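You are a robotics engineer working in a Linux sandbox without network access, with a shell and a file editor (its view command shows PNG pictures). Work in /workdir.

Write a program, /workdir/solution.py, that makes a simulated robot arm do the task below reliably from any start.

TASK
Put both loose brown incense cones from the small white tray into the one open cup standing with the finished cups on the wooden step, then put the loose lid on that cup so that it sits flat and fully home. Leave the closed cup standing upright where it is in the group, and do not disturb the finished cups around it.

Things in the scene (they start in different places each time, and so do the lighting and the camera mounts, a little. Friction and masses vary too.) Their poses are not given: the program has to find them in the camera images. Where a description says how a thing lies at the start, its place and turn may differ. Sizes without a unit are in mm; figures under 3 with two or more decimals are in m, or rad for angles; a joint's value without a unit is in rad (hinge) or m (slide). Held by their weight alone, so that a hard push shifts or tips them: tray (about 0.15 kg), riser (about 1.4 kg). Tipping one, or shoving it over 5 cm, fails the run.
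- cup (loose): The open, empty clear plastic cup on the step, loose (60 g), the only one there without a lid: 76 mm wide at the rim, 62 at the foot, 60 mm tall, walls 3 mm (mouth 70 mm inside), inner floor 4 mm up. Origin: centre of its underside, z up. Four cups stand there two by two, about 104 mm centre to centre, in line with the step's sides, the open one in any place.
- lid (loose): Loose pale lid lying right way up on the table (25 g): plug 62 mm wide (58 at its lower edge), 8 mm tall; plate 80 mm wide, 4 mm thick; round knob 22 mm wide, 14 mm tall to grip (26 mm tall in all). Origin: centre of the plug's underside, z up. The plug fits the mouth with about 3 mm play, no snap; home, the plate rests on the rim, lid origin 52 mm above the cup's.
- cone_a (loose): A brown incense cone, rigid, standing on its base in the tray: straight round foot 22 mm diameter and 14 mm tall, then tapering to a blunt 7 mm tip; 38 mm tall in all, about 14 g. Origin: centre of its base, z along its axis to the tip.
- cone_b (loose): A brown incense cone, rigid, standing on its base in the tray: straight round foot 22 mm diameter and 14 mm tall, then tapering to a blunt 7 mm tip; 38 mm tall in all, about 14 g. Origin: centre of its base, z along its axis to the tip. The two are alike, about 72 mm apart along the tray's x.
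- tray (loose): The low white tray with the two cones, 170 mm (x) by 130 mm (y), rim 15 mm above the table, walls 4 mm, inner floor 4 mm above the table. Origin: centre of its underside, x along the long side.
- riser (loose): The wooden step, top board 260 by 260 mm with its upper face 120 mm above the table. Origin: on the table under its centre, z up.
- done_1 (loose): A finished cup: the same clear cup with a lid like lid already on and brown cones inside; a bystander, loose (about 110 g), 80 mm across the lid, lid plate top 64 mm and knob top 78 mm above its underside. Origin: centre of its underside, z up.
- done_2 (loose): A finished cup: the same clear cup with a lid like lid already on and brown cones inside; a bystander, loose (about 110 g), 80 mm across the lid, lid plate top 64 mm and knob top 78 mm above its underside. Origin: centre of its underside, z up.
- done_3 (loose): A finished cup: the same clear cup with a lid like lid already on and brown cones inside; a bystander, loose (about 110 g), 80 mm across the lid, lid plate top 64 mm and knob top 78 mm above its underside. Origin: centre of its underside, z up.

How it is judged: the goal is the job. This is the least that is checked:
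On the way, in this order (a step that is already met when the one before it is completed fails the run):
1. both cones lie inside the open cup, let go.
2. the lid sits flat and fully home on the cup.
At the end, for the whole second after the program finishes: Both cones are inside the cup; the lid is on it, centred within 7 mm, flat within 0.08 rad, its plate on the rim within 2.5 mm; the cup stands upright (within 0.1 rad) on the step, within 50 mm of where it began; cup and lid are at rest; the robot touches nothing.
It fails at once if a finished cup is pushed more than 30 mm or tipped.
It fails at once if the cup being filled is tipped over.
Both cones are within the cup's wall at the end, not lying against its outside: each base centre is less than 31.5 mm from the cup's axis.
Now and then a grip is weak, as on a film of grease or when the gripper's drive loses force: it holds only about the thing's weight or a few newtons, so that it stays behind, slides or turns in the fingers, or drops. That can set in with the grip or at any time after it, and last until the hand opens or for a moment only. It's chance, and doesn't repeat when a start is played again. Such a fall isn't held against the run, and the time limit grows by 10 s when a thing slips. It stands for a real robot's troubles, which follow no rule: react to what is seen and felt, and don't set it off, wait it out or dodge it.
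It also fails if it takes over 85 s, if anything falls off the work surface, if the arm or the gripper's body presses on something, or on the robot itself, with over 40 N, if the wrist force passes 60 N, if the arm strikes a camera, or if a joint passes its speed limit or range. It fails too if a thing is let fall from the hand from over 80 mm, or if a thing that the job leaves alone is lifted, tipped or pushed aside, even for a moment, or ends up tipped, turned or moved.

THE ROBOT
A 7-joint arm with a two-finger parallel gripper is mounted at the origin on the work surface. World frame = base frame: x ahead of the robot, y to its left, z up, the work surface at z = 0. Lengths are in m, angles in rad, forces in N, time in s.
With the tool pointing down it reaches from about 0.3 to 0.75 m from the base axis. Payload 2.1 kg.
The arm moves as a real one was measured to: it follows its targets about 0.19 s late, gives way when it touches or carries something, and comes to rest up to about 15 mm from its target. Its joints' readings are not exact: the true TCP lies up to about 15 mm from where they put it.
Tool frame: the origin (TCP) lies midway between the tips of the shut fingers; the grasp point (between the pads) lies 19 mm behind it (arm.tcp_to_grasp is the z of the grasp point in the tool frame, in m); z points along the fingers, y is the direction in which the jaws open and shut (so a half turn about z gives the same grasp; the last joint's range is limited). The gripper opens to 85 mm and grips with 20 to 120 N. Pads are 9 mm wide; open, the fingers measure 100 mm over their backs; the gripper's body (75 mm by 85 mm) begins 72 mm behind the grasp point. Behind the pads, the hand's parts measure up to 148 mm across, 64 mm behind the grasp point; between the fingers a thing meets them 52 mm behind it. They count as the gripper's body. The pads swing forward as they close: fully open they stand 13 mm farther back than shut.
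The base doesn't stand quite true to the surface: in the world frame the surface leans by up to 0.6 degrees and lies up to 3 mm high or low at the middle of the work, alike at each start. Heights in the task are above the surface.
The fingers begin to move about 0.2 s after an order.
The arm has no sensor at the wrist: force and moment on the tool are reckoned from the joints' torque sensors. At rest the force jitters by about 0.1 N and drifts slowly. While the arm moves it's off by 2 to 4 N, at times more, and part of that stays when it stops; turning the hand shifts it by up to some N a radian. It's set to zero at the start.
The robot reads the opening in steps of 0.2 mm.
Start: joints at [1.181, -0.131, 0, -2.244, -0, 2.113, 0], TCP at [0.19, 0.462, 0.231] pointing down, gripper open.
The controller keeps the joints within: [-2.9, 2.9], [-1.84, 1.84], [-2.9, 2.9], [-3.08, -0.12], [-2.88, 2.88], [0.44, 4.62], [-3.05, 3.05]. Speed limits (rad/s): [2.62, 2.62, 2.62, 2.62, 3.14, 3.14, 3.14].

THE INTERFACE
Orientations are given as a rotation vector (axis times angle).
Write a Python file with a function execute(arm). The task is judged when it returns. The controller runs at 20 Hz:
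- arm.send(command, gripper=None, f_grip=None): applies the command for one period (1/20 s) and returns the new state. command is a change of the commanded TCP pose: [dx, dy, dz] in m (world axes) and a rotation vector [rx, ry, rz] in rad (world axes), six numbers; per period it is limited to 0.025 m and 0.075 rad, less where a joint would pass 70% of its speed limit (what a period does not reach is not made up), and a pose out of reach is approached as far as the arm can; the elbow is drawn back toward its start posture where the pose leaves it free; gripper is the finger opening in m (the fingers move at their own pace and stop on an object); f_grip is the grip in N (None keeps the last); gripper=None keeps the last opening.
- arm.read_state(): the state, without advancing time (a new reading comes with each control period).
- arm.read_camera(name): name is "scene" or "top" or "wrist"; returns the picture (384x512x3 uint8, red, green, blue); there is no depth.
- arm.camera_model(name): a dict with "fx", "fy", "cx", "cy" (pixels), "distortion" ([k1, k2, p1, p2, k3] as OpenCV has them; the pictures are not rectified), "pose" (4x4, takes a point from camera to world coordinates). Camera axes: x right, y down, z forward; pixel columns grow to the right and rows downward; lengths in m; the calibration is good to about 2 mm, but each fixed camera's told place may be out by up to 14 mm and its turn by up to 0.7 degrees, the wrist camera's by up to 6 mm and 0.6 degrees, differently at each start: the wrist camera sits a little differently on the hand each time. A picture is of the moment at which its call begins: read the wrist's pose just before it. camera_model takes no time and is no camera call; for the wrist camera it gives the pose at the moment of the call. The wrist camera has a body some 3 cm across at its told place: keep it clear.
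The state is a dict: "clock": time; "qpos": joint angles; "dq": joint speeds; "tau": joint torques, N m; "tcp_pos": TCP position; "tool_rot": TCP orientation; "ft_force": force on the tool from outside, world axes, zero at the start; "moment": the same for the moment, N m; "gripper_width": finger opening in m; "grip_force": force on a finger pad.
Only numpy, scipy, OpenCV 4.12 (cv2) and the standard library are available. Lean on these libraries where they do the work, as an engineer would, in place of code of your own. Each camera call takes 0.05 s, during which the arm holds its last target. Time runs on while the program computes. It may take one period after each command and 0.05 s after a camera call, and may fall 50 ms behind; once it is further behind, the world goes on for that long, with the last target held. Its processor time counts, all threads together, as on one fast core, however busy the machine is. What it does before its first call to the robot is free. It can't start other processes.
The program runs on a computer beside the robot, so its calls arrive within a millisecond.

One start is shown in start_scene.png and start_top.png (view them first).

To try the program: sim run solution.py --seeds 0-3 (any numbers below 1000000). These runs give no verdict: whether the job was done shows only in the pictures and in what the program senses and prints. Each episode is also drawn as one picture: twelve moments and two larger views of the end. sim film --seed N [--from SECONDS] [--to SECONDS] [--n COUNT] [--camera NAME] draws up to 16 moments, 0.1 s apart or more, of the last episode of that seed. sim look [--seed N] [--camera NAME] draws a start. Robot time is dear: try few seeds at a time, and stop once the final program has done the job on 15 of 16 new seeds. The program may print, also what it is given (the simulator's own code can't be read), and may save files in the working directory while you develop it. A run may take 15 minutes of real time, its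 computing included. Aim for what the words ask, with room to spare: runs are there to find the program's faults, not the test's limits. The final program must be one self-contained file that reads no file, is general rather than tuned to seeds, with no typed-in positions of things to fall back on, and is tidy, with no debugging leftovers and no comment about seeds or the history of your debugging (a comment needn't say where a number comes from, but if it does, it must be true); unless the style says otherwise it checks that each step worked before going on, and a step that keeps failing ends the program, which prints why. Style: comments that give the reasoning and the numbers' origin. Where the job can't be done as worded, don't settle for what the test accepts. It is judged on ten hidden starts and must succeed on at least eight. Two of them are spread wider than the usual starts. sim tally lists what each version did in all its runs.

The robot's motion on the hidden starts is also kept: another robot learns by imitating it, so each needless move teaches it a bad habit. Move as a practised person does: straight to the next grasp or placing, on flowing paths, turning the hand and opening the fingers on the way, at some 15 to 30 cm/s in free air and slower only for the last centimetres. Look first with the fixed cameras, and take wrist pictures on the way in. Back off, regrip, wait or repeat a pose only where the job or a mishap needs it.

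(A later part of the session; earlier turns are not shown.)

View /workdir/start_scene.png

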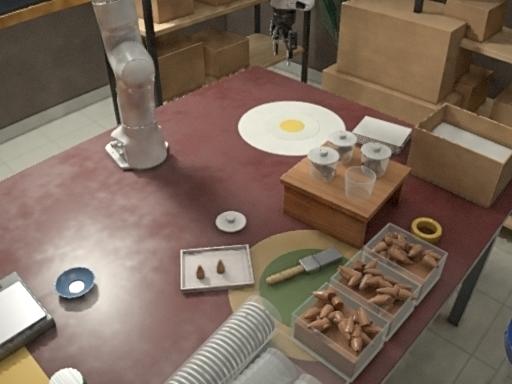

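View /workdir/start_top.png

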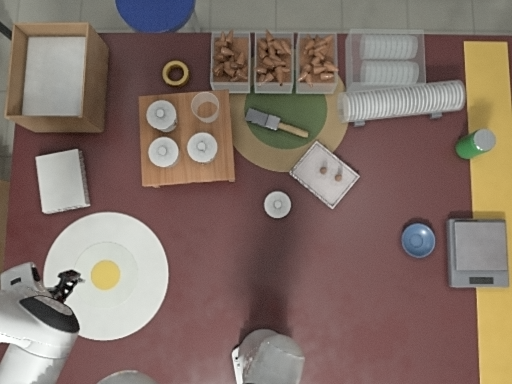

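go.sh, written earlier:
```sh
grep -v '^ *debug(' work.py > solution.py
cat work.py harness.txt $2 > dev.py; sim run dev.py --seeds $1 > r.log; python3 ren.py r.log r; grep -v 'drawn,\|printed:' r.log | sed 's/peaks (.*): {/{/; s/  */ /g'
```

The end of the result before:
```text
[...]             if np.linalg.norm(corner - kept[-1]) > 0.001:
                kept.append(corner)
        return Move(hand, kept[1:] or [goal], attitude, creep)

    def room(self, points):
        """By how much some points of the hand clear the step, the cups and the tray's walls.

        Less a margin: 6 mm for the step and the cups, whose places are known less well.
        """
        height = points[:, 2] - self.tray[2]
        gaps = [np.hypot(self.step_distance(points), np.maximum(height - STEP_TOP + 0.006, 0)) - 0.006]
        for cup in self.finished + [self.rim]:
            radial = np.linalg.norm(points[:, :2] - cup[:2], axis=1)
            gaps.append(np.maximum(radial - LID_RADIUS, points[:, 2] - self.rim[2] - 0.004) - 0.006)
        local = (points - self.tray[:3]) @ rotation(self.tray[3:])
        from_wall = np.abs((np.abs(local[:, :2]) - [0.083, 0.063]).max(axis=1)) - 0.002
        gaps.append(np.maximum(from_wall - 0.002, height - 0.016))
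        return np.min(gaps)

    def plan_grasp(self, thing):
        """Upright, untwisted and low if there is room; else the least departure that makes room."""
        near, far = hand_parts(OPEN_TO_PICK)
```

```bash
cd /workdir && bash go.sh 15,101,102,112,135; sim tally | tail -30
```

```text
seed 15: ran (24.75 s)
 {'wrist_N': 3.92, 'joint_speed': 0.25}
 365630
 pads [ 0.3 5.9 -4. 0. 0. -2.5] s1.00/1.00
 tray [ 488.2 -173.2 1.9 0. 0. -2566.2] s0.80/0.81
 tray [ 484.4 -171.1 1.2 0. 0. -2561.3] s0.76/0.81
 thing [ 508.5 -152.4 5.2 0. 0. 0. ] s1.00/1.00
 closed 4.35 0.0197 29.9884 [-1.2 1.7 0.3]
 rim [518.3 226.7 191.8 0. 0. 0. ] s0.16/0.73 [508.4 129.4 247.2]
 rim [520.6 230.5 186.1 0. 0. 0. ] s0.58/0.65 [514.2 224.6 203.3]
 release 8.4 0.0197 [-2.3 -1.1 -0.5] True
 rim [520.2 229.9 190.9 0. 0. 0. ] s0.56/0.65 [510.2 223.2 210.3]
 tray [ 484.9 -174.2 8.7 0. 0. -2565.2] s0.68/0.82
 tray [ 483.5 -171.4 3.3 0. 0. -2559.4] s0.70/0.73
 thing [ 462. -193.6 7.3 0. 0. 0. ] s1.00/1.00
 closed 12.25 0.0194 29.8897 [-0.3 0.6 0.6]
 rim [516.4 220.3 211.4 0. 0. 0. ] s0.15/0.70 [517.7 145.9 256.7]
 rim [521.4 230.3 185.1 0. 0. 0. ] s0.75/0.75 [535.6 238.6 216.6]
 release 15.85 0.0194 [-1.9 -0.9 1.1] True
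 rim [520.9 229.6 189.6 0. 0. 0. ] s0.83/0.83 [536.5 232.7 210. ]
 thing [614.3 -84. 14. 0. 0. 0. ] s0.72/0.82
 thing [613.5 -84.4 3.5 0. 0. 0. ] s0.97/0.97
 closed 19.5 0.0196 30.5927 [-0.7 0.8 0.3]
 held [-0. -0. 14.8] [521.9 225.9 233.6 0. 0. 0. ] s0.69/0.70
 release 22.5 0.0196 [-0.3 -0.4 2. ] False
 seated [ 0.1 -1. -8.5] [520.9 228.7 181.1 1.8 -21.3 0. ] s0.88/0.88
 Both cones are in the cup and its lid is home.
seed 101: ran (25.8 s, 0.05 s of it while the program computed)
 {'wrist_N': 6.1, 'joint_speed': 0.47}
 913749
 pads [ 3.5 -0.1 -1.9 0. 0. -8.8] s1.00/1.00
 tray [ 551. -271.5 3.6 0. 0. 621.4] s0.66/0.75
 tray [ 547.6 -270.1 3.5 0. 0. 623.7] s0.79/0.80
 thing [ 559.4 -260.8 7.5 0. 0. 0. ] s1.00/1.00
 closed 5.3 0.0194 30.3317 [ 0.5 -0.5 0.7]
 rim [713.8 103.6 187.2 0. 0. 0. ] s0.40/0.61 [699.2 95.5 226.8]
 release 8.75 0.0194 [-2.1 -1.2 0.9] True
 rim [713.6 104. 187.3 0. 0. 0. ] s0.43/0.64 [699.2 98.6 212.3]
 tray [ 549.9 -272.2 3. 0. 0. 619.5] s0.89/0.93
 tray [ 546.4 -270.6 4.6 0. 0. 624.3] s0.69/0.69
 thing [ 524.6 -306.7 8.6 0. 0. 0. ] s1.00/1.00
 closed 12.75 0.0194 29.8301 [0.3 0.9 0.3]
 rim [712.7 101.6 188.9 0. 0. 0. ] s0.59/0.67 [690.4 26.3 254.6]
 rim [714.2 103.5 185.7 0. 0. 0. ] s0.76/0.76 [729.1 103.3 224.3]
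 release 16.45 0.0213 [-1. -1.6 0.5] True
 rim [713.9 104. 186.5 0. 0. 0. ] s0.64/0.82 [723.4 104. 212.6]
 thing [463.8 -17.1 6.4 0. 0. 0. ] s1.00/1.00
 thing [462.7 -15.6 5.4 0. 0. 0. ] s0.97/0.97
 closed 20.25 0.0194 29.511 [-2.4 0.4 0.5]
 held [-2. -0.3 16.6] [709.6 102.8 231.3 0. 0. 0. ] s0.70/0.70
 release 23.55 0.0194 [ 1.3 -0. 2. ] False
 seated [ 1.4 -0.7 -8.1] [715.3 103.3 178.3 -4. 6.6 0. ] s0.84/0.84
 Both cones are in the cup and its lid is home.
seed 102: ran (27.51 s, 0.06 s of it while the program computed)
 {'wrist_N': 3.63, 'joint_speed': 0.28}
 191206
 pads [ -1.1 2.3 1.6 0. 0. -43. ] s0.88/1.00
 tray [ 441. -284.7 -1. 0. 0. 160.2] s0.80/0.80
 tray [ 440.8 -284.6 -0.8 0. 0. 162.2] s0.72/0.72
 thing [ 452.1 -281.3 3.2 0. 0. 0. ] s1.00/1.00
 closed 4.7583 0.0197 30.4457 [-0.3 1.5 -0.4]
 rim [508.1 312.6 184.9 0. 0. 0. ] s0.52/0.58 [488.5 292.9 238.1]
 release 9.0083 0.0197 [ 0.2 -0. -1.1] True
 rim [507.8 313.2 184.8 0. 0. 0. ] s0.53/0.61 [496.4 300.7 210.1]
 tray [ 441.5 -286.5 -1.7 0. 0. 162.2] s0.57/0.57
 tray [ 441.5 -286. -1.1 0. 0. 164.9] s0.55/0.58
 thing [ 399.5 -286.2 2.9 0. 0. 0. ] s1.00/1.00
 closed 13.5083 0.0199 29.8609 [-0.6 1.1 0.5]
 rim [508.9 313.3 184.2 0. 0. 0. ] s0.55/0.66 [514.2 284.3 254.2]
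 rim [507.8 313.8 183.7 0. 0. 0. ] s0.74/0.74 [519.4 320.6 218.1]
 release 17.7583 0.0199 [-1.4 -1.5 0.3] True
 rim [507.7 314.1 184.2 0. 0. 0. ] s0.82/0.82 [522.5 318.2 209.3]
 thing [ 646.2 -111.8 0.2 0. 0. 0. ] s0.79/0.79
 thing [ 646.4 -111.4 1.9 0. 0. 0. ] s0.91/0.91
 closed 21.8083 0.0197 30.7437 [-1. 1.3 -0.1]
 held [-0.2 -1.6 15.6] [507.9 311.2 226.9 0. 0. 0. ] s0.66/0.66
 release 25.2583 0.0197 [-0.3 -0.6 1.3] False
 seated [ 0.8 -0.4 -8.2] [508.5 313.6 176. -2.8 -0.2 0. ] s0.85/0.85
 Both cones are in the cup and its lid is home.
seed 112: ran (27.55 s)
 {'wrist_N': 3.47, 'joint_speed': 0.27}
 818488
 pads [-0.1 -2.9 -1.5 0. 0. -8.3] s0.98/1.00
 tray [528.9 -1.5 1.2 0. 0. 41.6] s0.90/0.90
 tray [528.3 -1.1 1.3 0. 0. 45. ] s0.69/0.69
 thing [566.4 23.5 5.3 0. 0. 0. ] s1.00/1.00
 closed 5.3 0.0196 30.3355 [0.8 0. 0.9]
 rim [517.6 295.5 192.3 0. 0. 0. ] s0.49/0.65 [521.8 216.7 257. ]
 rim [520.8 295.9 186.2 0. 0. 0. ] s0.61/0.64 [505. 287.7 221.8]
 release 8.95 0.0196 [-1.5 -0.9 0.5] True
 rim [520.3 295. 190.5 0. 0. 0. ] s0.54/0.61 [509.3 286. 209.8]
 tray [528.6 -2.1 4.2 0. 0. 42.1] s0.79/0.83
 tray [527.3 -0.5 2.9 0. 0. 48.5] s0.61/0.61
 thing [523.8 -17.9 6.9 0. 0. 0. ] s1.00/1.00
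 closed 13.65 0.0196 29.9729 [0.9 0.4 1. ]
 rim [518.7 289.4 201. 0. 0. 0. ] s0.38/0.68 [533.3 211.6 259. ]
 rim [521. 295.1 186. 0. 0. 0. ] s0.74/0.74 [533.7 305.4 211.3]
 release 17.25 0.0196 [-1.6 -1.1 0.7] True
 rim [520.6 294.7 190. 0. 0. 0. ] s0.82/0.83 [535.1 299.6 210. ]
 thing [ 628. -229.6 13.6 0. 0. 0. ] s0.76/0.82
 thing [ 627.8 -230.2 4. 0. 0. 0. ] s0.96/0.96
 closed 21.55 0.0196 30.5854 [-0.7 1.9 0.5]
 held [-1.6 -1. 15.8] [521.8 289.2 234.6 0. 0. 0. ] s0.59/0.67
 release 25.3 0.0196 [-0.3 -0.7 0.8] False
 seated [-0.5 -1.4 -8.8] [520.1 293.2 181.2 10.5 -4.4 0. ] s0.89/0.89
 Both cones are in the cup and its lid is home.
seed 135: ran (25.6 s)
 {'wrist_N': 3.62, 'joint_speed': 0.26}
 789016
 pads [ 2.4 2.5 5.5 0. 0. -3. ] s1.00/1.00
 tray [577.9 54.2 4.6 0. 0. 568. ] s0.83/0.83
 tray [576.5 54.1 3.8 0. 0. 573.1] s0.71/0.72
 thing [597.1 72.9 7.8 0. 0. 0. ] s1.00/1.00
 closed 4.7 0.0196 29.8933 [ 1. -0. 0.4]
 rim [548. 252.1 187.9 0. 0. 0. ] s0.90/0.90 [567.4 154.7 243.6]
 rim [549. 254.2 188. 0. 0. 0. ] s0.59/0.65 [538.7 247.1 222.3]
 release 7.8 0.0217 [-1.8 -0. 0.5] True
 rim [548.6 254.4 187.6 0. 0. 0. ] s0.56/0.62 [536.5 246. 212.9]
 tray [577.1 54.8 3.6 0. 0. 573. ] s0.57/0.57
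 tray [576.7 55.3 3.3 0. 0. 575.6] s0.50/0.50
 thing [543.4 42.6 7.3 0. 0. 0. ] s1.00/1.00
 closed 12.05 0.0194 29.8159 [0.9 0.4 0.9]
 rim [548.3 252.5 188.1 0. 0. 0. ] s0.68/0.73 [553.9 175.6 256.6]
 rim [549.3 253.9 186.9 0. 0. 0. ] s0.76/0.76 [563.4 257.3 223.7]
 release 15.2 0.0194 [-1.9 -1.1 0.9] True
 rim [549. 254. 187.5 0. 0. 0. ] s0.84/0.84 [563.3 257.5 212.2]
 thing [ 542.2 -292.3 5.4 0. 0. 0. ] s0.77/0.77
 thing [ 539.8 -292.2 5.8 0. 0. 0. ] s0.93/0.93
 closed 19.55 0.0192 29.8713 [-1.1 2.4 0.8]
 held [-2.2 -1.5 17.4] [551.9 249.9 228.1 0. 0. 0. ] s0.67/0.67
 release 23.35 0.0192 [-0.2 -0.8 0.7] False
 seated [ 0.4 -1.2 -8. ] [549.4 252.8 179.5 1.4 21.3 0. ] s0.84/0.84
 Both cones are in the cup and its lid is home.
5 run
version 1, cap.py: 2 runs, on seeds 0-1; peak wrist force 0 N, highest fall 0 mm, largest shift of a thing to be left alone 0 mm
version 2, cap.py: 64 runs, on seeds 0-23,100-139; peak wrist force 0 N, highest fall 0 mm, largest shift of a thing to be left alone 0 mm
version 3, exp1.py: 3 runs, on seeds 0-1,13; peak wrist force 2 N, highest fall 0 mm, largest shift of a thing to be left alone 0 mm
version 4, dev.py: 2 runs, on seeds 0-1; peak wrist force 8 N, highest fall 23 mm, largest shift of a thing to be left alone 1 mm
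version 5, dev.py: 2 runs, on seeds 1-2; peak wrist force 6 N, highest fall 1 mm, largest shift of a thing to be left alone 86 mm
version 6, dev.py: 4 runs, on seeds 2-5; peak wrist force 12 N, highest fall 21 mm, largest shift of a thing to be left alone 22 mm
version 7, dev.py: 8 runs, on seeds 2,5-11; peak wrist force 4 N, highest fall 22 mm, largest shift of a thing to be left alone 1 mm
version 8, dev.py: 4 runs, on seeds 0-1,3-4; peak wrist force 10 N, highest fall 111 mm, largest shift of a thing to be left alone 2 mm
version 9, dev.py: 4 runs, on seeds 0-1,3-4; peak wrist force 10 N, highest fall 110 mm, largest shift of a thing to be left alone 485 mm
version 10, dev.py: 6 runs, on seeds 0,6,12-15; peak wrist force 6 N, highest fall 99 mm, largest shift of a thing to be left alone 2 mm
version 11, dev.py: 5 runs, on seeds 15,101-102,112,135; peak wrist force 6 N, highest fall 19 mm, largest shift of a thing to be left alone 0 mm
The program as it stands hasn't run.
```

```bash
cd /workdir && cat tr.py; cat show.py; python3 tr.py 112 0 28 5 | head -130; ls
```

```bash
cd /workdir && python3 - <<'E'
import pickle,cv2,numpy as np
d=pickle.load(open('d/r_102.pkl','rb'))
im=[p for p in d['pics'] if p[0]=='wrist'][0][3]
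cv2.imwrite('pics/a.png',cv2.resize(im[...,::-1],None,fx=2,fy=2))
E
```

View /workdir/pics/a.png

```text
import pickle,sys,numpy as np
np.set_printoptions(precision=1,suppress=True,linewidth=200)
L=pickle.load(open(f'd/r_{sys.argv[1]}.pkl','rb'))['log']; a,b,k=map(float,sys.argv[2:5])
for i in range(1,len(L),int(k)):
    c,g,s=L[i]; p=L[i-1][2]
    if a<=s['clock']<=b: print('%.2f'%s['clock'],s['tcp_pos']*1e3,'v%.0f'%(np.linalg.norm(s['tcp_pos']-p['tcp_pos'])/(s['clock']-p['clock'])*1e3),c[:3]*1e3,s['ft_force'],g,'%.4f %.0f'%(s['gripper_width'],s['grip_force']))
import pickle,sys,cv2,numpy as np
D=pickle.load(open(f'd/r_{sys.argv[1]}.pkl','rb')); ims=[]
a,b=(float(x) for x in sys.argv[2:4]) if len(sys.argv)>2 else (0.3,99)
for n,st,m,im in D['pics']:
    if n=='wrist' and a<=st['clock']<=b:
        im=im[40:360,130:430,::-1].copy(); cv2.putText(im,'%.2f z%.3f'%(st['clock'],st['tcp_pos'][2]),(5,20),0,.6,(0,255,255),2); ims.append(im)
ims+=[ims[0]*0]*(-len(ims)%6)
cv2.imwrite('pics/a.png',np.vstack([np.hstack(ims[i:i+6]) for i in range(0,len(ims),6)]))
0.20 [190.  462.4 231.2] v0 [ 1.6 -2.4  0.5] [-0.  -0.1 -0. ] 0.046 0.0855 0
0.45 [195.1 458.1 230.1] v64 [ 7.1 -9.6  2.2] [ 0.6  0.3 -0.2] 0.046 0.0645 0
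0.70 [229.7 423.  235.5] v290 [  8.6 -10.7   2. ] [0.2 1.  0.4] 0.046 0.0460 0
0.95 [279.4 364.4 250.7] v294 [ 9.  -9.6 -0.4] [ 0.1 -0.5  1.3] 0.046 0.0460 0
1.20 [320.7 312.1 252.8] v267 [ 10.1 -10.   -0.2] [ 1.2 -1.1  1.4] 0.046 0.0460 0
1.45 [364.5 257.6 250.4] v279 [10.4 -9.5 -0.2] [ 1.1 -1.8 -0. ] 0.046 0.0460 0
1.70 [408.2 205.4 251. ] v277 [ 11.  -10.   -0.2] [ 2.  -1.2 -0.2] 0.046 0.0460 0
1.95 [460.9 154.1 251.7] v303 [  9.8 -10.2  -0.2] [ 1.3 -1.   0.7] 0.046 0.0460 0
2.20 [510.1 103.2 249.4] v262 [ 5.4 -6.6 -1.9] [ 0.8 -0.1  1.4] 0.046 0.0460 0
2.45 [542.   67.3 241.2] v158 [ 2.8 -3.7 -6. ] [ 0.3 -2.4  0.5] 0.046 0.0460 0
2.70 [559.9  46.7 213.3] v169 [  0.   -0.4 -11.5] [ 0.5 -2.5 -0.3] 0.046 0.0460 0
3.00 [569.3  42.5 149.2] v265 [ -0.5  -4.4 -14. ] [ 0.8 -3.3  1.8] 0.046 0.0460 0
3.25 [566.8  35.8  88.9] v240 [-0.9 -1.4 -8.6] [-0.4 -0.2 -0.4] 0.046 0.0460 0
3.55 [563.   21.   36.1] v105 [-0.3  0.3 -2.2] [ 0.3 -2.2  0.5] 0.046 0.0460 0
3.80 [563.   24.   23.9] v34 [ 0.2 -0.3 -3. ] [-0.3 -1.9  0.3] 0.046 0.0460 0
4.05 [563.   24.2  14.2] v41 [ 0.2 -0.  -0.2] [ 0.6 -2.  -0.6] 0.046 0.0460 0
4.30 [562.6  23.9   9.8] v5 [ 0.5 -0.1  0. ] [ 1.8 -2.6  1.2] 0.046 0.0460 0
4.55 [562.8  24.7   9.4] v2 [ 0.5 -0.2  0.2] [ 1.5 -2.4  1.3] 0.046 0.0460 0
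4.80 [564.4  24.7  10. ] v13 [ 0.3 -0.2  0. ] [ 1.8 -3.2  1.1] 0.046 0.0460 0
5.05 [566.5  24.2  11.1] v5 [-0.  -0.1 -0.1] [ 0.9 -3.1 -0.2] 0.0 0.0460 0
5.30 [567.2  23.5  11.3] v12 [-0. -0.  0.] [ 0.7 -2.8 -0.4] 0.0 0.0196 30
5.55 [567.7  23.2  11.4] v9 [-1.1 -0.   8.6] [ 0.3 -2.3 -1. ] 0.0 0.0196 30
5.80 [570.6  23.3  34.1] v180 [-1.7 -0.  16.2] [ 1.5 -3.3 -1.7] 0.0 0.0196 30
6.05 [568.6  25.1 111.9] v360 [-0.6 -0.3 13.4] [ 0.4 -2.  -0.5] 0.0 0.0196 30
6.30 [561.6  25.4 189.8] v251 [0.7 2.4 6.6] [ 1.1 -3.2  1.8] 0.0 0.0196 30
6.55 [559.2  33.9 226.8] v121 [-0.4  7.1  4. ] [ 1.1 -2.8  0.8] 0.0 0.0196 30
6.80 [558.9  65.1 244. ] v168 [-2.5 12.   0.8] [ 0.6 -3.2  0.6] 0.0 0.0196 30
7.05 [549.4 121.5 250.4] v278 [-3.3 13.4  0.8] [ 1.  -1.6  0.7] 0.0 0.0196 30
7.30 [530.1 191.9 254.5] v284 [-2.4 11.  -0.5] [ 0.2 -1.6 -0.1] 0.0 0.0196 30
7.60 [509.7 252.6 257.2] v140 [-0.6  6.4 -3.9] [ 0.  -2.1 -0.4] 0.0 0.0196 30
7.85 [503.2 278.2 241.4] v137 [ 0.3  1.  -6. ] [ 0.3 -1.4  1.9] 0.0 0.0196 30
8.15 [507.3 291.  206.1] v84 [ 0.2 -0.1 -3.9] [-0.8 -1.9 -0.4] 0.0 0.0196 30
8.40 [510.1 291.4 193.7] v51 [-0.6 -0.5 -3.3] [ 1.2 -0.5  0.1] 0.0 0.0196 30
8.65 [508.4 289.3 178.1] v66 [-0.  -0.1 -2.8] [ 1.4 -1.4  1.4] 0.0 0.0196 30
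8.90 [506.9 288.  164.2] v44 [-0.1 -0.1  0.1] [ 0.7 -1.6  0.9] 0.026 0.0196 30
9.15 [506.8 287.6 161.5] v2 [-0.2 -0.   2.9] [ 1.3 -1.4  0.5] 0.026 0.0260 0
9.40 [508.3 288.4 166.6] v65 [-0.8 -0.4 11.2] [ 0.3 -1.9 -1.1] 0.026 0.0260 0
9.65 [509.3 286.  209.8] v220 [-0.2 -5.7  5. ] [ 1.5 -0.6  1.1] 0.026 0.0260 0
9.95 [510.1 261.6 251. ] v134 [  0.5 -11.9  -0.4] [ 0.6 -0.1  1.4] 0.046 0.0320 0
10.20 [515.6 208.4 250.6] v279 [  0.3 -13.6   0.2] [ 1.2 -0.2 -1.3] 0.046 0.0460 0
10.45 [516.7 135.3 248.9] v279 [ 1.1 -9.5 -1.2] [ 0.  -1.1  0.2] 0.046 0.0460 0
10.70 [516.7  79.7 247.6] v193 [ 1.7 -8.3 -6. ] [ 1.5 -0.7  0.9] 0.046 0.0460 0
10.95 [519.2  37.5 224.7] v200 [  1.6  -6.1 -11.5] [ 1.1 -1.7  1. ] 0.046 0.0460 0
11.20 [524.5   5.4 175.5] v275 [  0.3  -4.  -13.7] [ 2.1 -0.3 -0.2] 0.046 0.0460 0
11.50 [526.1 -15.9 102. ] v219 [ -0.6  -0.4 -10.1] [ 0.7 -2.5  1. ] 0.046 0.0460 0
11.80 [522.7 -21.9  44.7] v137 [-0.6  0.6 -2.6] [ 2.  -3.7  0.4] 0.046 0.0460 0
12.05 [521.5 -19.   26.7] v44 [-0.   0.1 -2.9] [ 0.9 -2.2 -0.4] 0.046 0.0460 0
12.30 [521.1 -17.8  17.1] v40 [ 0.   0.  -0.3] [ 0.6 -2.2  0.1] 0.046 0.0460 0
12.55 [520.6 -17.8  11.9] v7 [ 0.4 -0.  -0. ] [-0.6 -2.   0.4] 0.046 0.0460 0
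12.80 [520.8 -17.3  11.7] v1 [ 0.4 -0.1  0. ] [-0.2 -2.3  0.4] 0.046 0.0460 0
13.05 [520.9 -17.3  11.6] v1 [ 0.5 -0.1  0.1] [ 0.  -2.5  0.4] 0.046 0.0460 0
13.30 [522.2 -17.4  12.3] v10 [ 0.2 -0.1 -0.1] [ 0.4 -3.1  0.2] 0.0 0.0460 0
13.55 [523.7 -17.5  12.6] v4 [-0.  0.  0.] [ 0.5 -2.3 -0.5] 0.0 0.0251 0
13.80 [524.8 -17.6  12.7] v1 [-0.8 -0.   4.8] [-0.4 -3.   0.3] 0.0 0.0196 30
14.05 [527.3 -17.4  19.6] v77 [-1.9  2.4 14.7] [ 1.2 -3.5 -0.7] 0.0 0.0196 30
14.30 [527.8  -8.6  75.9] v324 [-0.9  3.8 14.3] [ 2.  -1.5  0.7] 0.0 0.0196 30
14.55 [523.5  10.4 160.3] v323 [0.8 3.5 7.9] [ 0.8 -1.5  0.2] 0.0 0.0196 30
14.80 [519.3  31.4 213.5] v176 [1.9 6.8 5.3] [ 1.9 -3.1  1.9] 0.0 0.0196 30
15.05 [523.9  62.  240.5] v176 [ 1.5 10.5  2.2] [ 2.6 -1.   0.3] 0.0 0.0196 30
15.30 [529.  112.4 256.7] v251 [ 1.  14.2  0.5] [ 0.9 -2.2  0. ] 0.0 0.0196 30
15.55 [532.7 183.5 258.4] v291 [ 0.4 13.5  1. ] [ 0.2 -1.1 -0.5] 0.0 0.0196 30
15.85 [534.1 256.3 259.8] v170 [ 0.1  8.1 -3.6] [ 1.2 -1.2  0.1] 0.0 0.0196 30
16.10 [533.6 288.7 247.7] v137 [-0.2  1.8 -8.1] [ 0.3 -0.7  0.4] 0.0 0.0196 30
16.35 [533.1 304.4 216.7] v127 [-0.8 -0.5 -2.6] [ 1.3 -1.7  0.9] 0.0 0.0196 30
16.65 [534.9 303.9 197. ] v38 [-0.3 -0.2 -3.6] [ 0.6 -2.3  0.9] 0.0 0.0196 30
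16.90 [533.1 302.  183.3] v67 [ 0.  -0.1 -3. ] [ 1.2 -1.2  1.8] 0.0 0.0196 30
17.15 [532.  301.4 167.1] v59 [-0.2 -0.1  0.2] [ 0.5 -1.8  1.8] 0.026 0.0196 30
17.40 [532.2 300.9 161. ] v2 [0.  0.2 1.7] [ 0.6 -1.7  0.8] 0.026 0.0260 0
17.65 [533.  301.4 163.1] v34 [-0.8 -0.4 10.9] [ 1.  -2.2 -0.5] 0.026 0.0260 0
17.90 [535.1 301.  199. ] v212 [ 0.4 -4.3  6.4] [ 1.2 -2.3 -0.1] 0.026 0.0260 0
18.20 [536.6 281.3 247.5] v129 [ 2.2 -9.8  0.4] [ 0.2 -1.4 -0.2] 0.046 0.0260 0
18.45 [550.  237.3 251.9] v253 [  1.9 -13.6  -0.1] [ 0.9 -0.2  0.8] 0.046 0.0460 0
18.70 [562.1 164.6 248. ] v295 [  2.6 -13.    0.3] [ 1.1 -1.2  0.3] 0.046 0.0460 0
18.95 [571.6  96.6 250.4] v269 [  3.4 -13.4  -2.9] [ 0.5 -1.5  0.7] 0.046 0.0460 0
19.20 [579.6  29.4 244.1] v273 [  4.1 -12.7  -6.3] [ 0.8 -2.2  1.8] 0.046 0.0460 0
19.45 [591.4 -33.3 216.3] v288 [  3.6 -13.1  -5.7] [-0.8 -2.1  0.2] 0.046 0.0460 0
19.70 [605.1 -95.1 183.3] v283 [  3.1 -13.2  -5.4] [ 1.4 -1.2 -0.3] 0.046 0.0460 0
19.95 [ 619.8 -157.8  158.5] v265 [ 1.3 -8.7 -6.6] [ 0.9 -2.3  1.8] 0.046 0.0460 0
20.25 [ 627.9 -210.6  125.1] v154 [ 0.  -3.8 -7.5] [ 0.8 -2.6  1.1] 0.046 0.0460 0
20.50 [ 629.7 -228.5   95.9] v150 [-0.7 -0.1 -7.9] [-0.3 -2.8 -0.3] 0.046 0.0460 0
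20.80 [ 631.  -230.4   51.1] v126 [-1.2  0.2 -3.2] [ 0.4 -2.   0.8] 0.046 0.0460 0
21.05 [ 629.8 -229.8   30.3] v59 [-0.7  0.1 -1.9] [ 0.1 -2.1 -0.5] 0.046 0.0460 0
21.30 [ 626.9 -228.8   21.4] v22 [-0.1 -0.1 -0.2] [ 0.9 -1.2  1.2] 0.0 0.0460 0
21.55 [ 627.2 -228.4   20.5] v6 [-0.1  0.   0.1] [ 1.8 -1.9  0.5] 0.0 0.0196 31
21.80 [ 627.6 -228.7   20.9] v9 [-0.9  0.1  8.6] [ 1.7 -1.1 -0.5] 0.0 0.0196 31
22.05 [ 632.  -229.6   43.6] v157 [-4.1  9.2  9.8] [ 0.4 -2.7 -1.8] 0.0 0.0196 31
22.30 [ 624.8 -197.6   93.9] v301 [-3.2 11.5  7.4] [ 0.3 -2.8 -0.2] 0.0 0.0196 31
22.55 [ 608.1 -132.2  138.7] v314 [-2.2 10.2  7. ] [ 1.3 -2.   0.4] 0.0 0.0196 31
22.80 [591.7 -76.1 173.5] v256 [-1.2 10.9  7.5] [ 0.9 -1.5  0.6] 0.0 0.0196 31
23.05 [581.4 -21.7 210.3] v274 [-1.4 12.1  5.6] [ 1.5 -3.6  0.2] 0.0 0.0196 31
23.30 [569.5  38.7 240.5] v274 [-1.2 13.4  2.4] [ 0.9 -3.   0.5] 0.0 0.0196 31
23.55 [558.3 105.2 254.5] v278 [-1.9 13.8  1.5] [ 0.8 -1.5  0.2] 0.0 0.0196 31
23.80 [544.5 172.5 263.2] v277 [-2.  14.2  0.8] [ 0.6 -1.   0.3] 0.0 0.0196 31
24.05 [531.8 238.2 269.4] v255 [-1.2  8.8 -3.6] [1.3 0.7 0.8] 0.0 0.0196 31
24.30 [521.4 283.5 255.8] v156 [ 0.2  1.2 -6.6] [ 1.1 -1.   1.6] 0.0 0.0196 31
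24.60 [522.8 297.  224.8] v75 [-1.1 -0.4 -2.5] [ 1.9 -1.7 -0.6] 0.0 0.0196 31
24.85 [523.4 295.5 214.2] v36 [-0.7 -0.3 -1.7] [ 0.2  0.2 -1. ] 0.0 0.0196 31
25.10 [520.6 294.8 204.7] v42 [-0.3 -0.3 -1.4] [ 0.8 -1.6  0.3] 0.0 0.0196 31
25.35 [518.5 292.6 196.6] v20 [-0.2 -0.1  0.1] [ 0.  -1.2 -0.6] 0.046 0.0196 31
25.60 [518.8 292.2 196.3] v8 [-0.8 -0.3  6.8] [-0.  -0.9 -0.8] 0.046 0.0460 0
25.85 [519.2 292.  216.5] v153 [-0.2  0.2  7.8] [ 0.8 -1.5 -0.3] 0.046 0.0460 0
cap.log
cap.py
d
d1.txt
dev.py
drop.txt
e.log
ed.py
exp1.py
fit.py
go.sh
harness.txt
kin.py
mont.py
off.py
old.py
pics
r.log
ren.py
show.py
solution.py
srch.py
start_scene.png
start_top.png
t1.py
t10.py
t11.py
t12.py
t13.py
t14.py
t15.py
t16.py
t17.py
t18.py
t19.py
t2.py
t20.py
t21.py
t22.py
t3.py
t4.py
t5.py
t6.py
t7.py
t8.py
t9.py
touch.txt
tr.py
vis.py
weak.py
work.py
```

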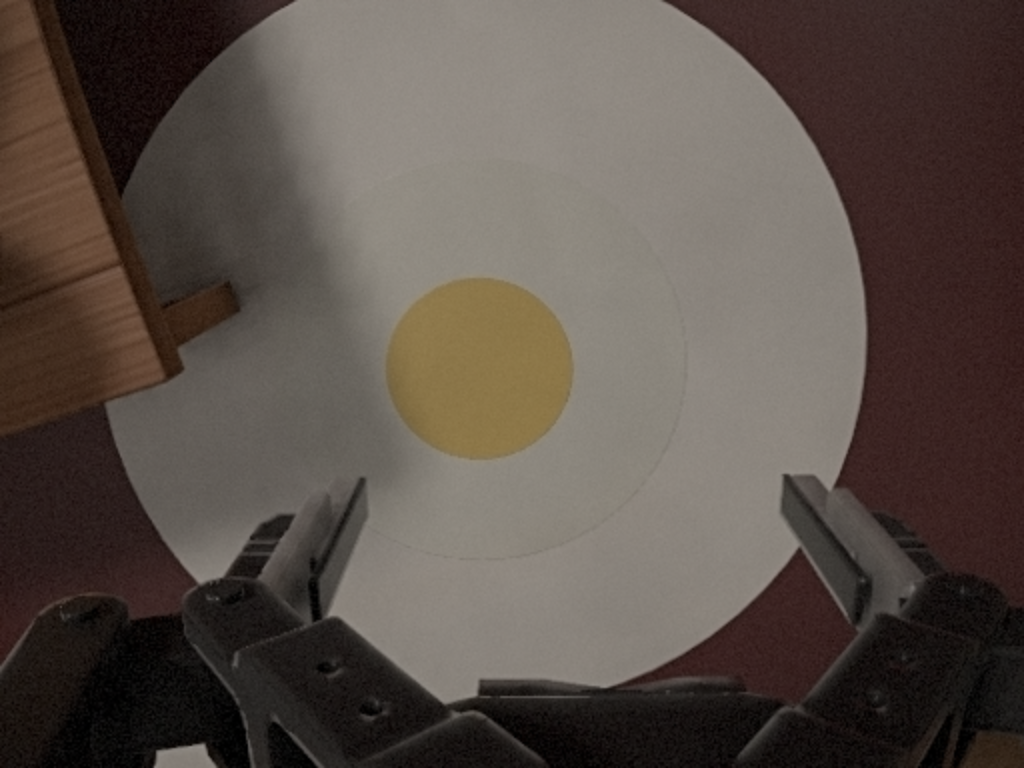

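```bash
cd /workdir && cat > stall.py <<'E'
import pickle,sys,numpy as np
for sd in sys.argv[1:]:
    L=pickle.load(open(f'd/r_{sd}.pkl','rb'))['log']
    t=np.array([l[2]['clock'] for l in L]);p=np.array([l[2]['tcp_pos'] for l in L])
    v=np.linalg.norm(np.diff(p,axis=0),axis=1)/np.diff(t)
    s=v<0.02; out=[];i=0
    while i<len(s):
        if s[i]:
            j=i
            while j<len(s) and s[j]: j+=1
            if t[j]-t[i]>0.2: out.append('%.1f+%.2f'%(t[i],t[j]-t[i]))
            i=j
        else: i+=1
    print(sd,out,'vmax %.2f'%np.percentile(v,99))
E
python3 stall.py 15 101 102 112 135 5 7 8 9 10 11; python3 tr.py 112 3.0 5.3 1; cat t22.py
```

```text
15 ['4.1+0.50', '7.1+0.30', '8.1+0.60', '11.9+0.55', '15.9+0.35', '19.2+0.50', '22.6+0.30'] vmax 0.33
101 ['4.5+1.00', '8.8+0.40', '12.6+0.45', '16.4+0.30', '20.1+0.45', '23.4+0.45'] vmax 0.33
102 ['4.5+0.50', '9.0+0.35', '13.3+0.50', '17.8+0.30', '21.6+0.45', '25.3+0.35'] vmax 0.33
112 ['4.2+1.40', '8.9+0.35', '12.4+1.45', '17.3+0.30', '21.3+0.50', '25.3+0.30'] vmax 0.35
135 ['4.0+0.95', '7.8+0.30', '10.8+1.45', '15.2+0.35', '19.4+0.45', '23.4+0.30'] vmax 0.35
5 ['4.0+0.95', '8.0+0.20', '8.8+0.30', '12.9+0.45', '17.2+0.35', '21.1+0.45', '24.6+0.35'] vmax 0.33
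7 ['3.8+0.45', '10.3+0.40', '14.2+0.45', '18.2+0.30', '22.9+0.40', '27.3+0.35'] vmax 0.32
8 ['3.8+0.40', '7.1+0.35', '10.1+1.40', '14.3+0.30', '18.0+0.45', '21.6+0.30'] vmax 0.35
9 ['4.8+0.90', '10.2+0.30', '14.9+0.90', '20.2+0.30', '23.9+1.40', '28.4+0.30'] vmax 0.33
10 ['4.1+1.00', '7.3+0.25', '8.2+0.35', '11.3+0.40', '14.7+0.35', '18.4+0.45', '22.0+0.30'] vmax 0.34
11 ['4.7+1.10', '10.2+0.45', '14.9+0.50', '19.7+0.35', '23.1+0.45', '26.6+0.30'] vmax 0.33
3.00 [569.3  42.5 149.2] v265 [ -0.5  -4.4 -14. ] [ 0.8 -3.3  1.8] 0.046 0.0460 0
3.05 [568.3  42.7 136. ] v265 [ -0.   -4.9 -13.9] [ 0.3 -3.3  0.4] 0.046 0.0460 0
3.10 [567.6  42.4 123.8] v244 [  0.3  -3.9 -13.3] [ 1.7 -2.9  0.6] 0.046 0.0460 0
3.15 [567.3  41.2 112.1] v235 [ -0.1  -2.9 -11.7] [ 0.5 -0.3  0.3] 0.046 0.0460 0
3.20 [567.1  38.9 100.5] v236 [ -0.6  -2.1 -10.1] [-1.3 -0.9  0.7] 0.046 0.0460 0
3.25 [566.8  35.8  88.9] v240 [-0.9 -1.4 -8.6] [-0.4 -0.2 -0.4] 0.046 0.0460 0
3.30 [566.3  32.3  77.5] v239 [-1.1 -0.9 -7.1] [ 1.6 -1.9 -0.2] 0.046 0.0460 0
3.40 [564.9  25.7  56.4] v221 [-0.7 -0.2 -5.6] [-0.  -4.3 -0.4] 0.046 0.0460 0
3.45 [563.9  23.2  48. ] v178 [-0.6  0.1 -3.9] [-0.2 -4.  -1.2] 0.046 0.0460 0
3.50 [563.3  21.6  41.3] v138 [-0.4  0.3 -2.4] [ 1.  -2.2 -0.4] 0.046 0.0460 0
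3.55 [563.   21.   36.1] v105 [-0.3  0.3 -2.2] [ 0.3 -2.2  0.5] 0.046 0.0460 0
3.60 [562.8  21.   32.2] v79 [-0.2  0.1 -2.3] [ 0.8 -2.3 -0.1] 0.046 0.0460 0
3.65 [562.8  21.6  29.3] v59 [-0.1 -0.  -2.4] [-0.4 -2.2 -0.2] 0.046 0.0460 0
3.70 [562.8  22.4  27.1] v46 [-0.  -0.1 -2.6] [-0.6 -1.9  0.3] 0.046 0.0460 0
3.75 [562.9  23.2  25.4] v38 [ 0.1 -0.2 -2.9] [-0.9 -1.8 -0.4] 0.046 0.0460 0
3.80 [563.   24.   23.9] v34 [ 0.2 -0.3 -3. ] [-0.3 -1.9  0.3] 0.046 0.0460 0
3.85 [563.1  24.4  22.3] v33 [ 0.1 -0.3 -2.2] [ 0.3 -2.9  0.3] 0.046 0.0460 0
3.90 [563.2  24.7  20.4] v37 [ 0.  -0.2 -1.2] [ 0.2 -3.2 -0.2] 0.046 0.0460 0
3.95 [563.2  24.6  18.4] v41 [-0.  -0.2 -0.3] [ 0.1 -2.5 -0. ] 0.046 0.0460 0
4.00 [563.2  24.5  16.2] v43 [ 0.1 -0.1 -0.3] [ 0.6 -1.6 -0.1] 0.046 0.0460 0
4.05 [563.   24.2  14.2] v41 [ 0.2 -0.  -0.2] [ 0.6 -2.  -0.6] 0.046 0.0460 0
4.10 [562.8  23.9  12.6] v34 [ 0.3  0.  -0.1] [ 0.7 -2.4  0.9] 0.046 0.0460 0
4.15 [562.7  23.7  11.3] v26 [ 0.4  0.  -0. ] [ 1.2 -2.2  1.3] 0.046 0.0460 0
4.20 [562.6  23.7  10.4] v17 [ 0.5 -0.   0. ] [ 1.3 -2.7  1.2] 0.046 0.0460 0
4.25 [562.6  23.8  10. ] v9 [ 0.5 -0.1  0. ] [ 1.7 -2.4  1.1] 0.046 0.0460 0
4.30 [562.6  23.9   9.8] v5 [ 0.5 -0.1  0. ] [ 1.8 -2.6  1.2] 0.046 0.0460 0
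4.35 [562.7  24.1   9.7] v5 [ 0.5 -0.2  0. ] [ 2.1 -2.8  1.4] 0.046 0.0460 0
4.40 [562.8  24.3   9.6] v4 [ 0.5 -0.2  0. ] [ 2.  -2.6  1.4] 0.046 0.0460 0
4.45 [562.8  24.5   9.5] v4 [ 0.5 -0.2  0.1] [ 1.8 -2.4  1.2] 0.046 0.0460 0
4.50 [562.8  24.6   9.5] v3 [ 0.5 -0.2  0.2] [ 1.5 -2.4  1.1] 0.046 0.0460 0
4.55 [562.8  24.7   9.4] v2 [ 0.5 -0.2  0.2] [ 1.5 -2.4  1.3] 0.046 0.0460 0
4.60 [562.9  24.7   9.3] v2 [ 0.6 -0.2  0.2] [ 1.6 -2.5  1.1] 0.046 0.0460 0
4.65 [563.   24.7   9.4] v3 [ 0.5 -0.2  0.2] [ 1.3 -2.5  1. ] 0.046 0.0460 0
4.70 [563.4  24.7   9.5] v7 [ 0.5 -0.2  0.2] [ 1.4 -2.6  0.8] 0.046 0.0460 0
4.75 [563.9  24.7   9.7] v11 [ 0.4 -0.2  0.1] [ 1.9 -2.9  1.2] 0.046 0.0460 0
4.80 [564.4  24.7  10. ] v13 [ 0.3 -0.2  0. ] [ 1.8 -3.2  1.1] 0.046 0.0460 0
4.85 [565.   24.7  10.3] v13 [ 0.2 -0.2 -0. ] [ 1.1 -3.   0.8] 0.046 0.0460 0
4.90 [565.6  24.6  10.6] v12 [ 0.1 -0.2 -0.1] [ 1.4 -3.1  0.4] 0.0 0.0460 0
4.95 [566.   24.5  10.8] v10 [ 0.  -0.2 -0.1] [ 1.  -3.5  0. ] 0.0 0.0460 0
5.00 [566.3  24.4  11. ] v8 [-0.  -0.1 -0.1] [ 0.9 -3.4 -0.1] 0.0 0.0460 0
5.05 [566.5  24.2  11.1] v5 [-0.  -0.1 -0.1] [ 0.9 -3.1 -0.2] 0.0 0.0460 0
5.10 [566.6  24.   11. ] v4 [-0.  -0.1 -0.1] [ 0.9 -3.1 -0.4] 0.0 0.0400 0
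5.15 [566.6  23.8  11. ] v4 [ 0.  -0.  -0.1] [ 0.7 -3.4  0. ] 0.0 0.0326 0
5.20 [566.5  23.7  10.9] v4 [-0. -0.  0.] [ 1.1 -3.4 -0.1] 0.0 0.0251 0
5.25 [566.7  23.6  11. ] v4 [-0. -0.  0.] [ 0.9 -3.4  0.6] 0.0 0.0196 31
5.30 [567.2  23.5  11.3] v12 [-0. -0.  0.] [ 0.7 -2.8 -0.4] 0.0 0.0196 30
from off import *
import old
O=[]
for f in sorted(glob.glob('d/s*.pkl')):
    D=pickle.load(open(f,'rb')); a=A([(n,D['state'],*D[n]) for n in ('top','wrist')]); R=[]; W.debug=old.debug=lambda *x:R.append(x)
    t=time.time(); j=Job(a); t=time.time()-t; old.Hand(a).calibrate(); d=(R[0][1].pose-R[1][1].pose)*1e3
    att=[np.degrees(j.plan_grasp(x)-bearing(x.pose)*UP) for x in j.cones+[j.lid]]
    O.append(np.r_[d[[0,1,2,5]],R[0][1].support*100,t*1e3])
    if abs(d[:3]).max()>.5 or R[0][1].support<.9 or abs(np.array(att)).max()>1: print(f,R[0][1].pose*1e3,d,R[0][1].support,np.array(att)[:,2],j.step_distance(np.array([x.pose[:3] for x in j.cones+[j.lid]]))*1e3)
print(np.median(O,0),np.min(O,0))
```

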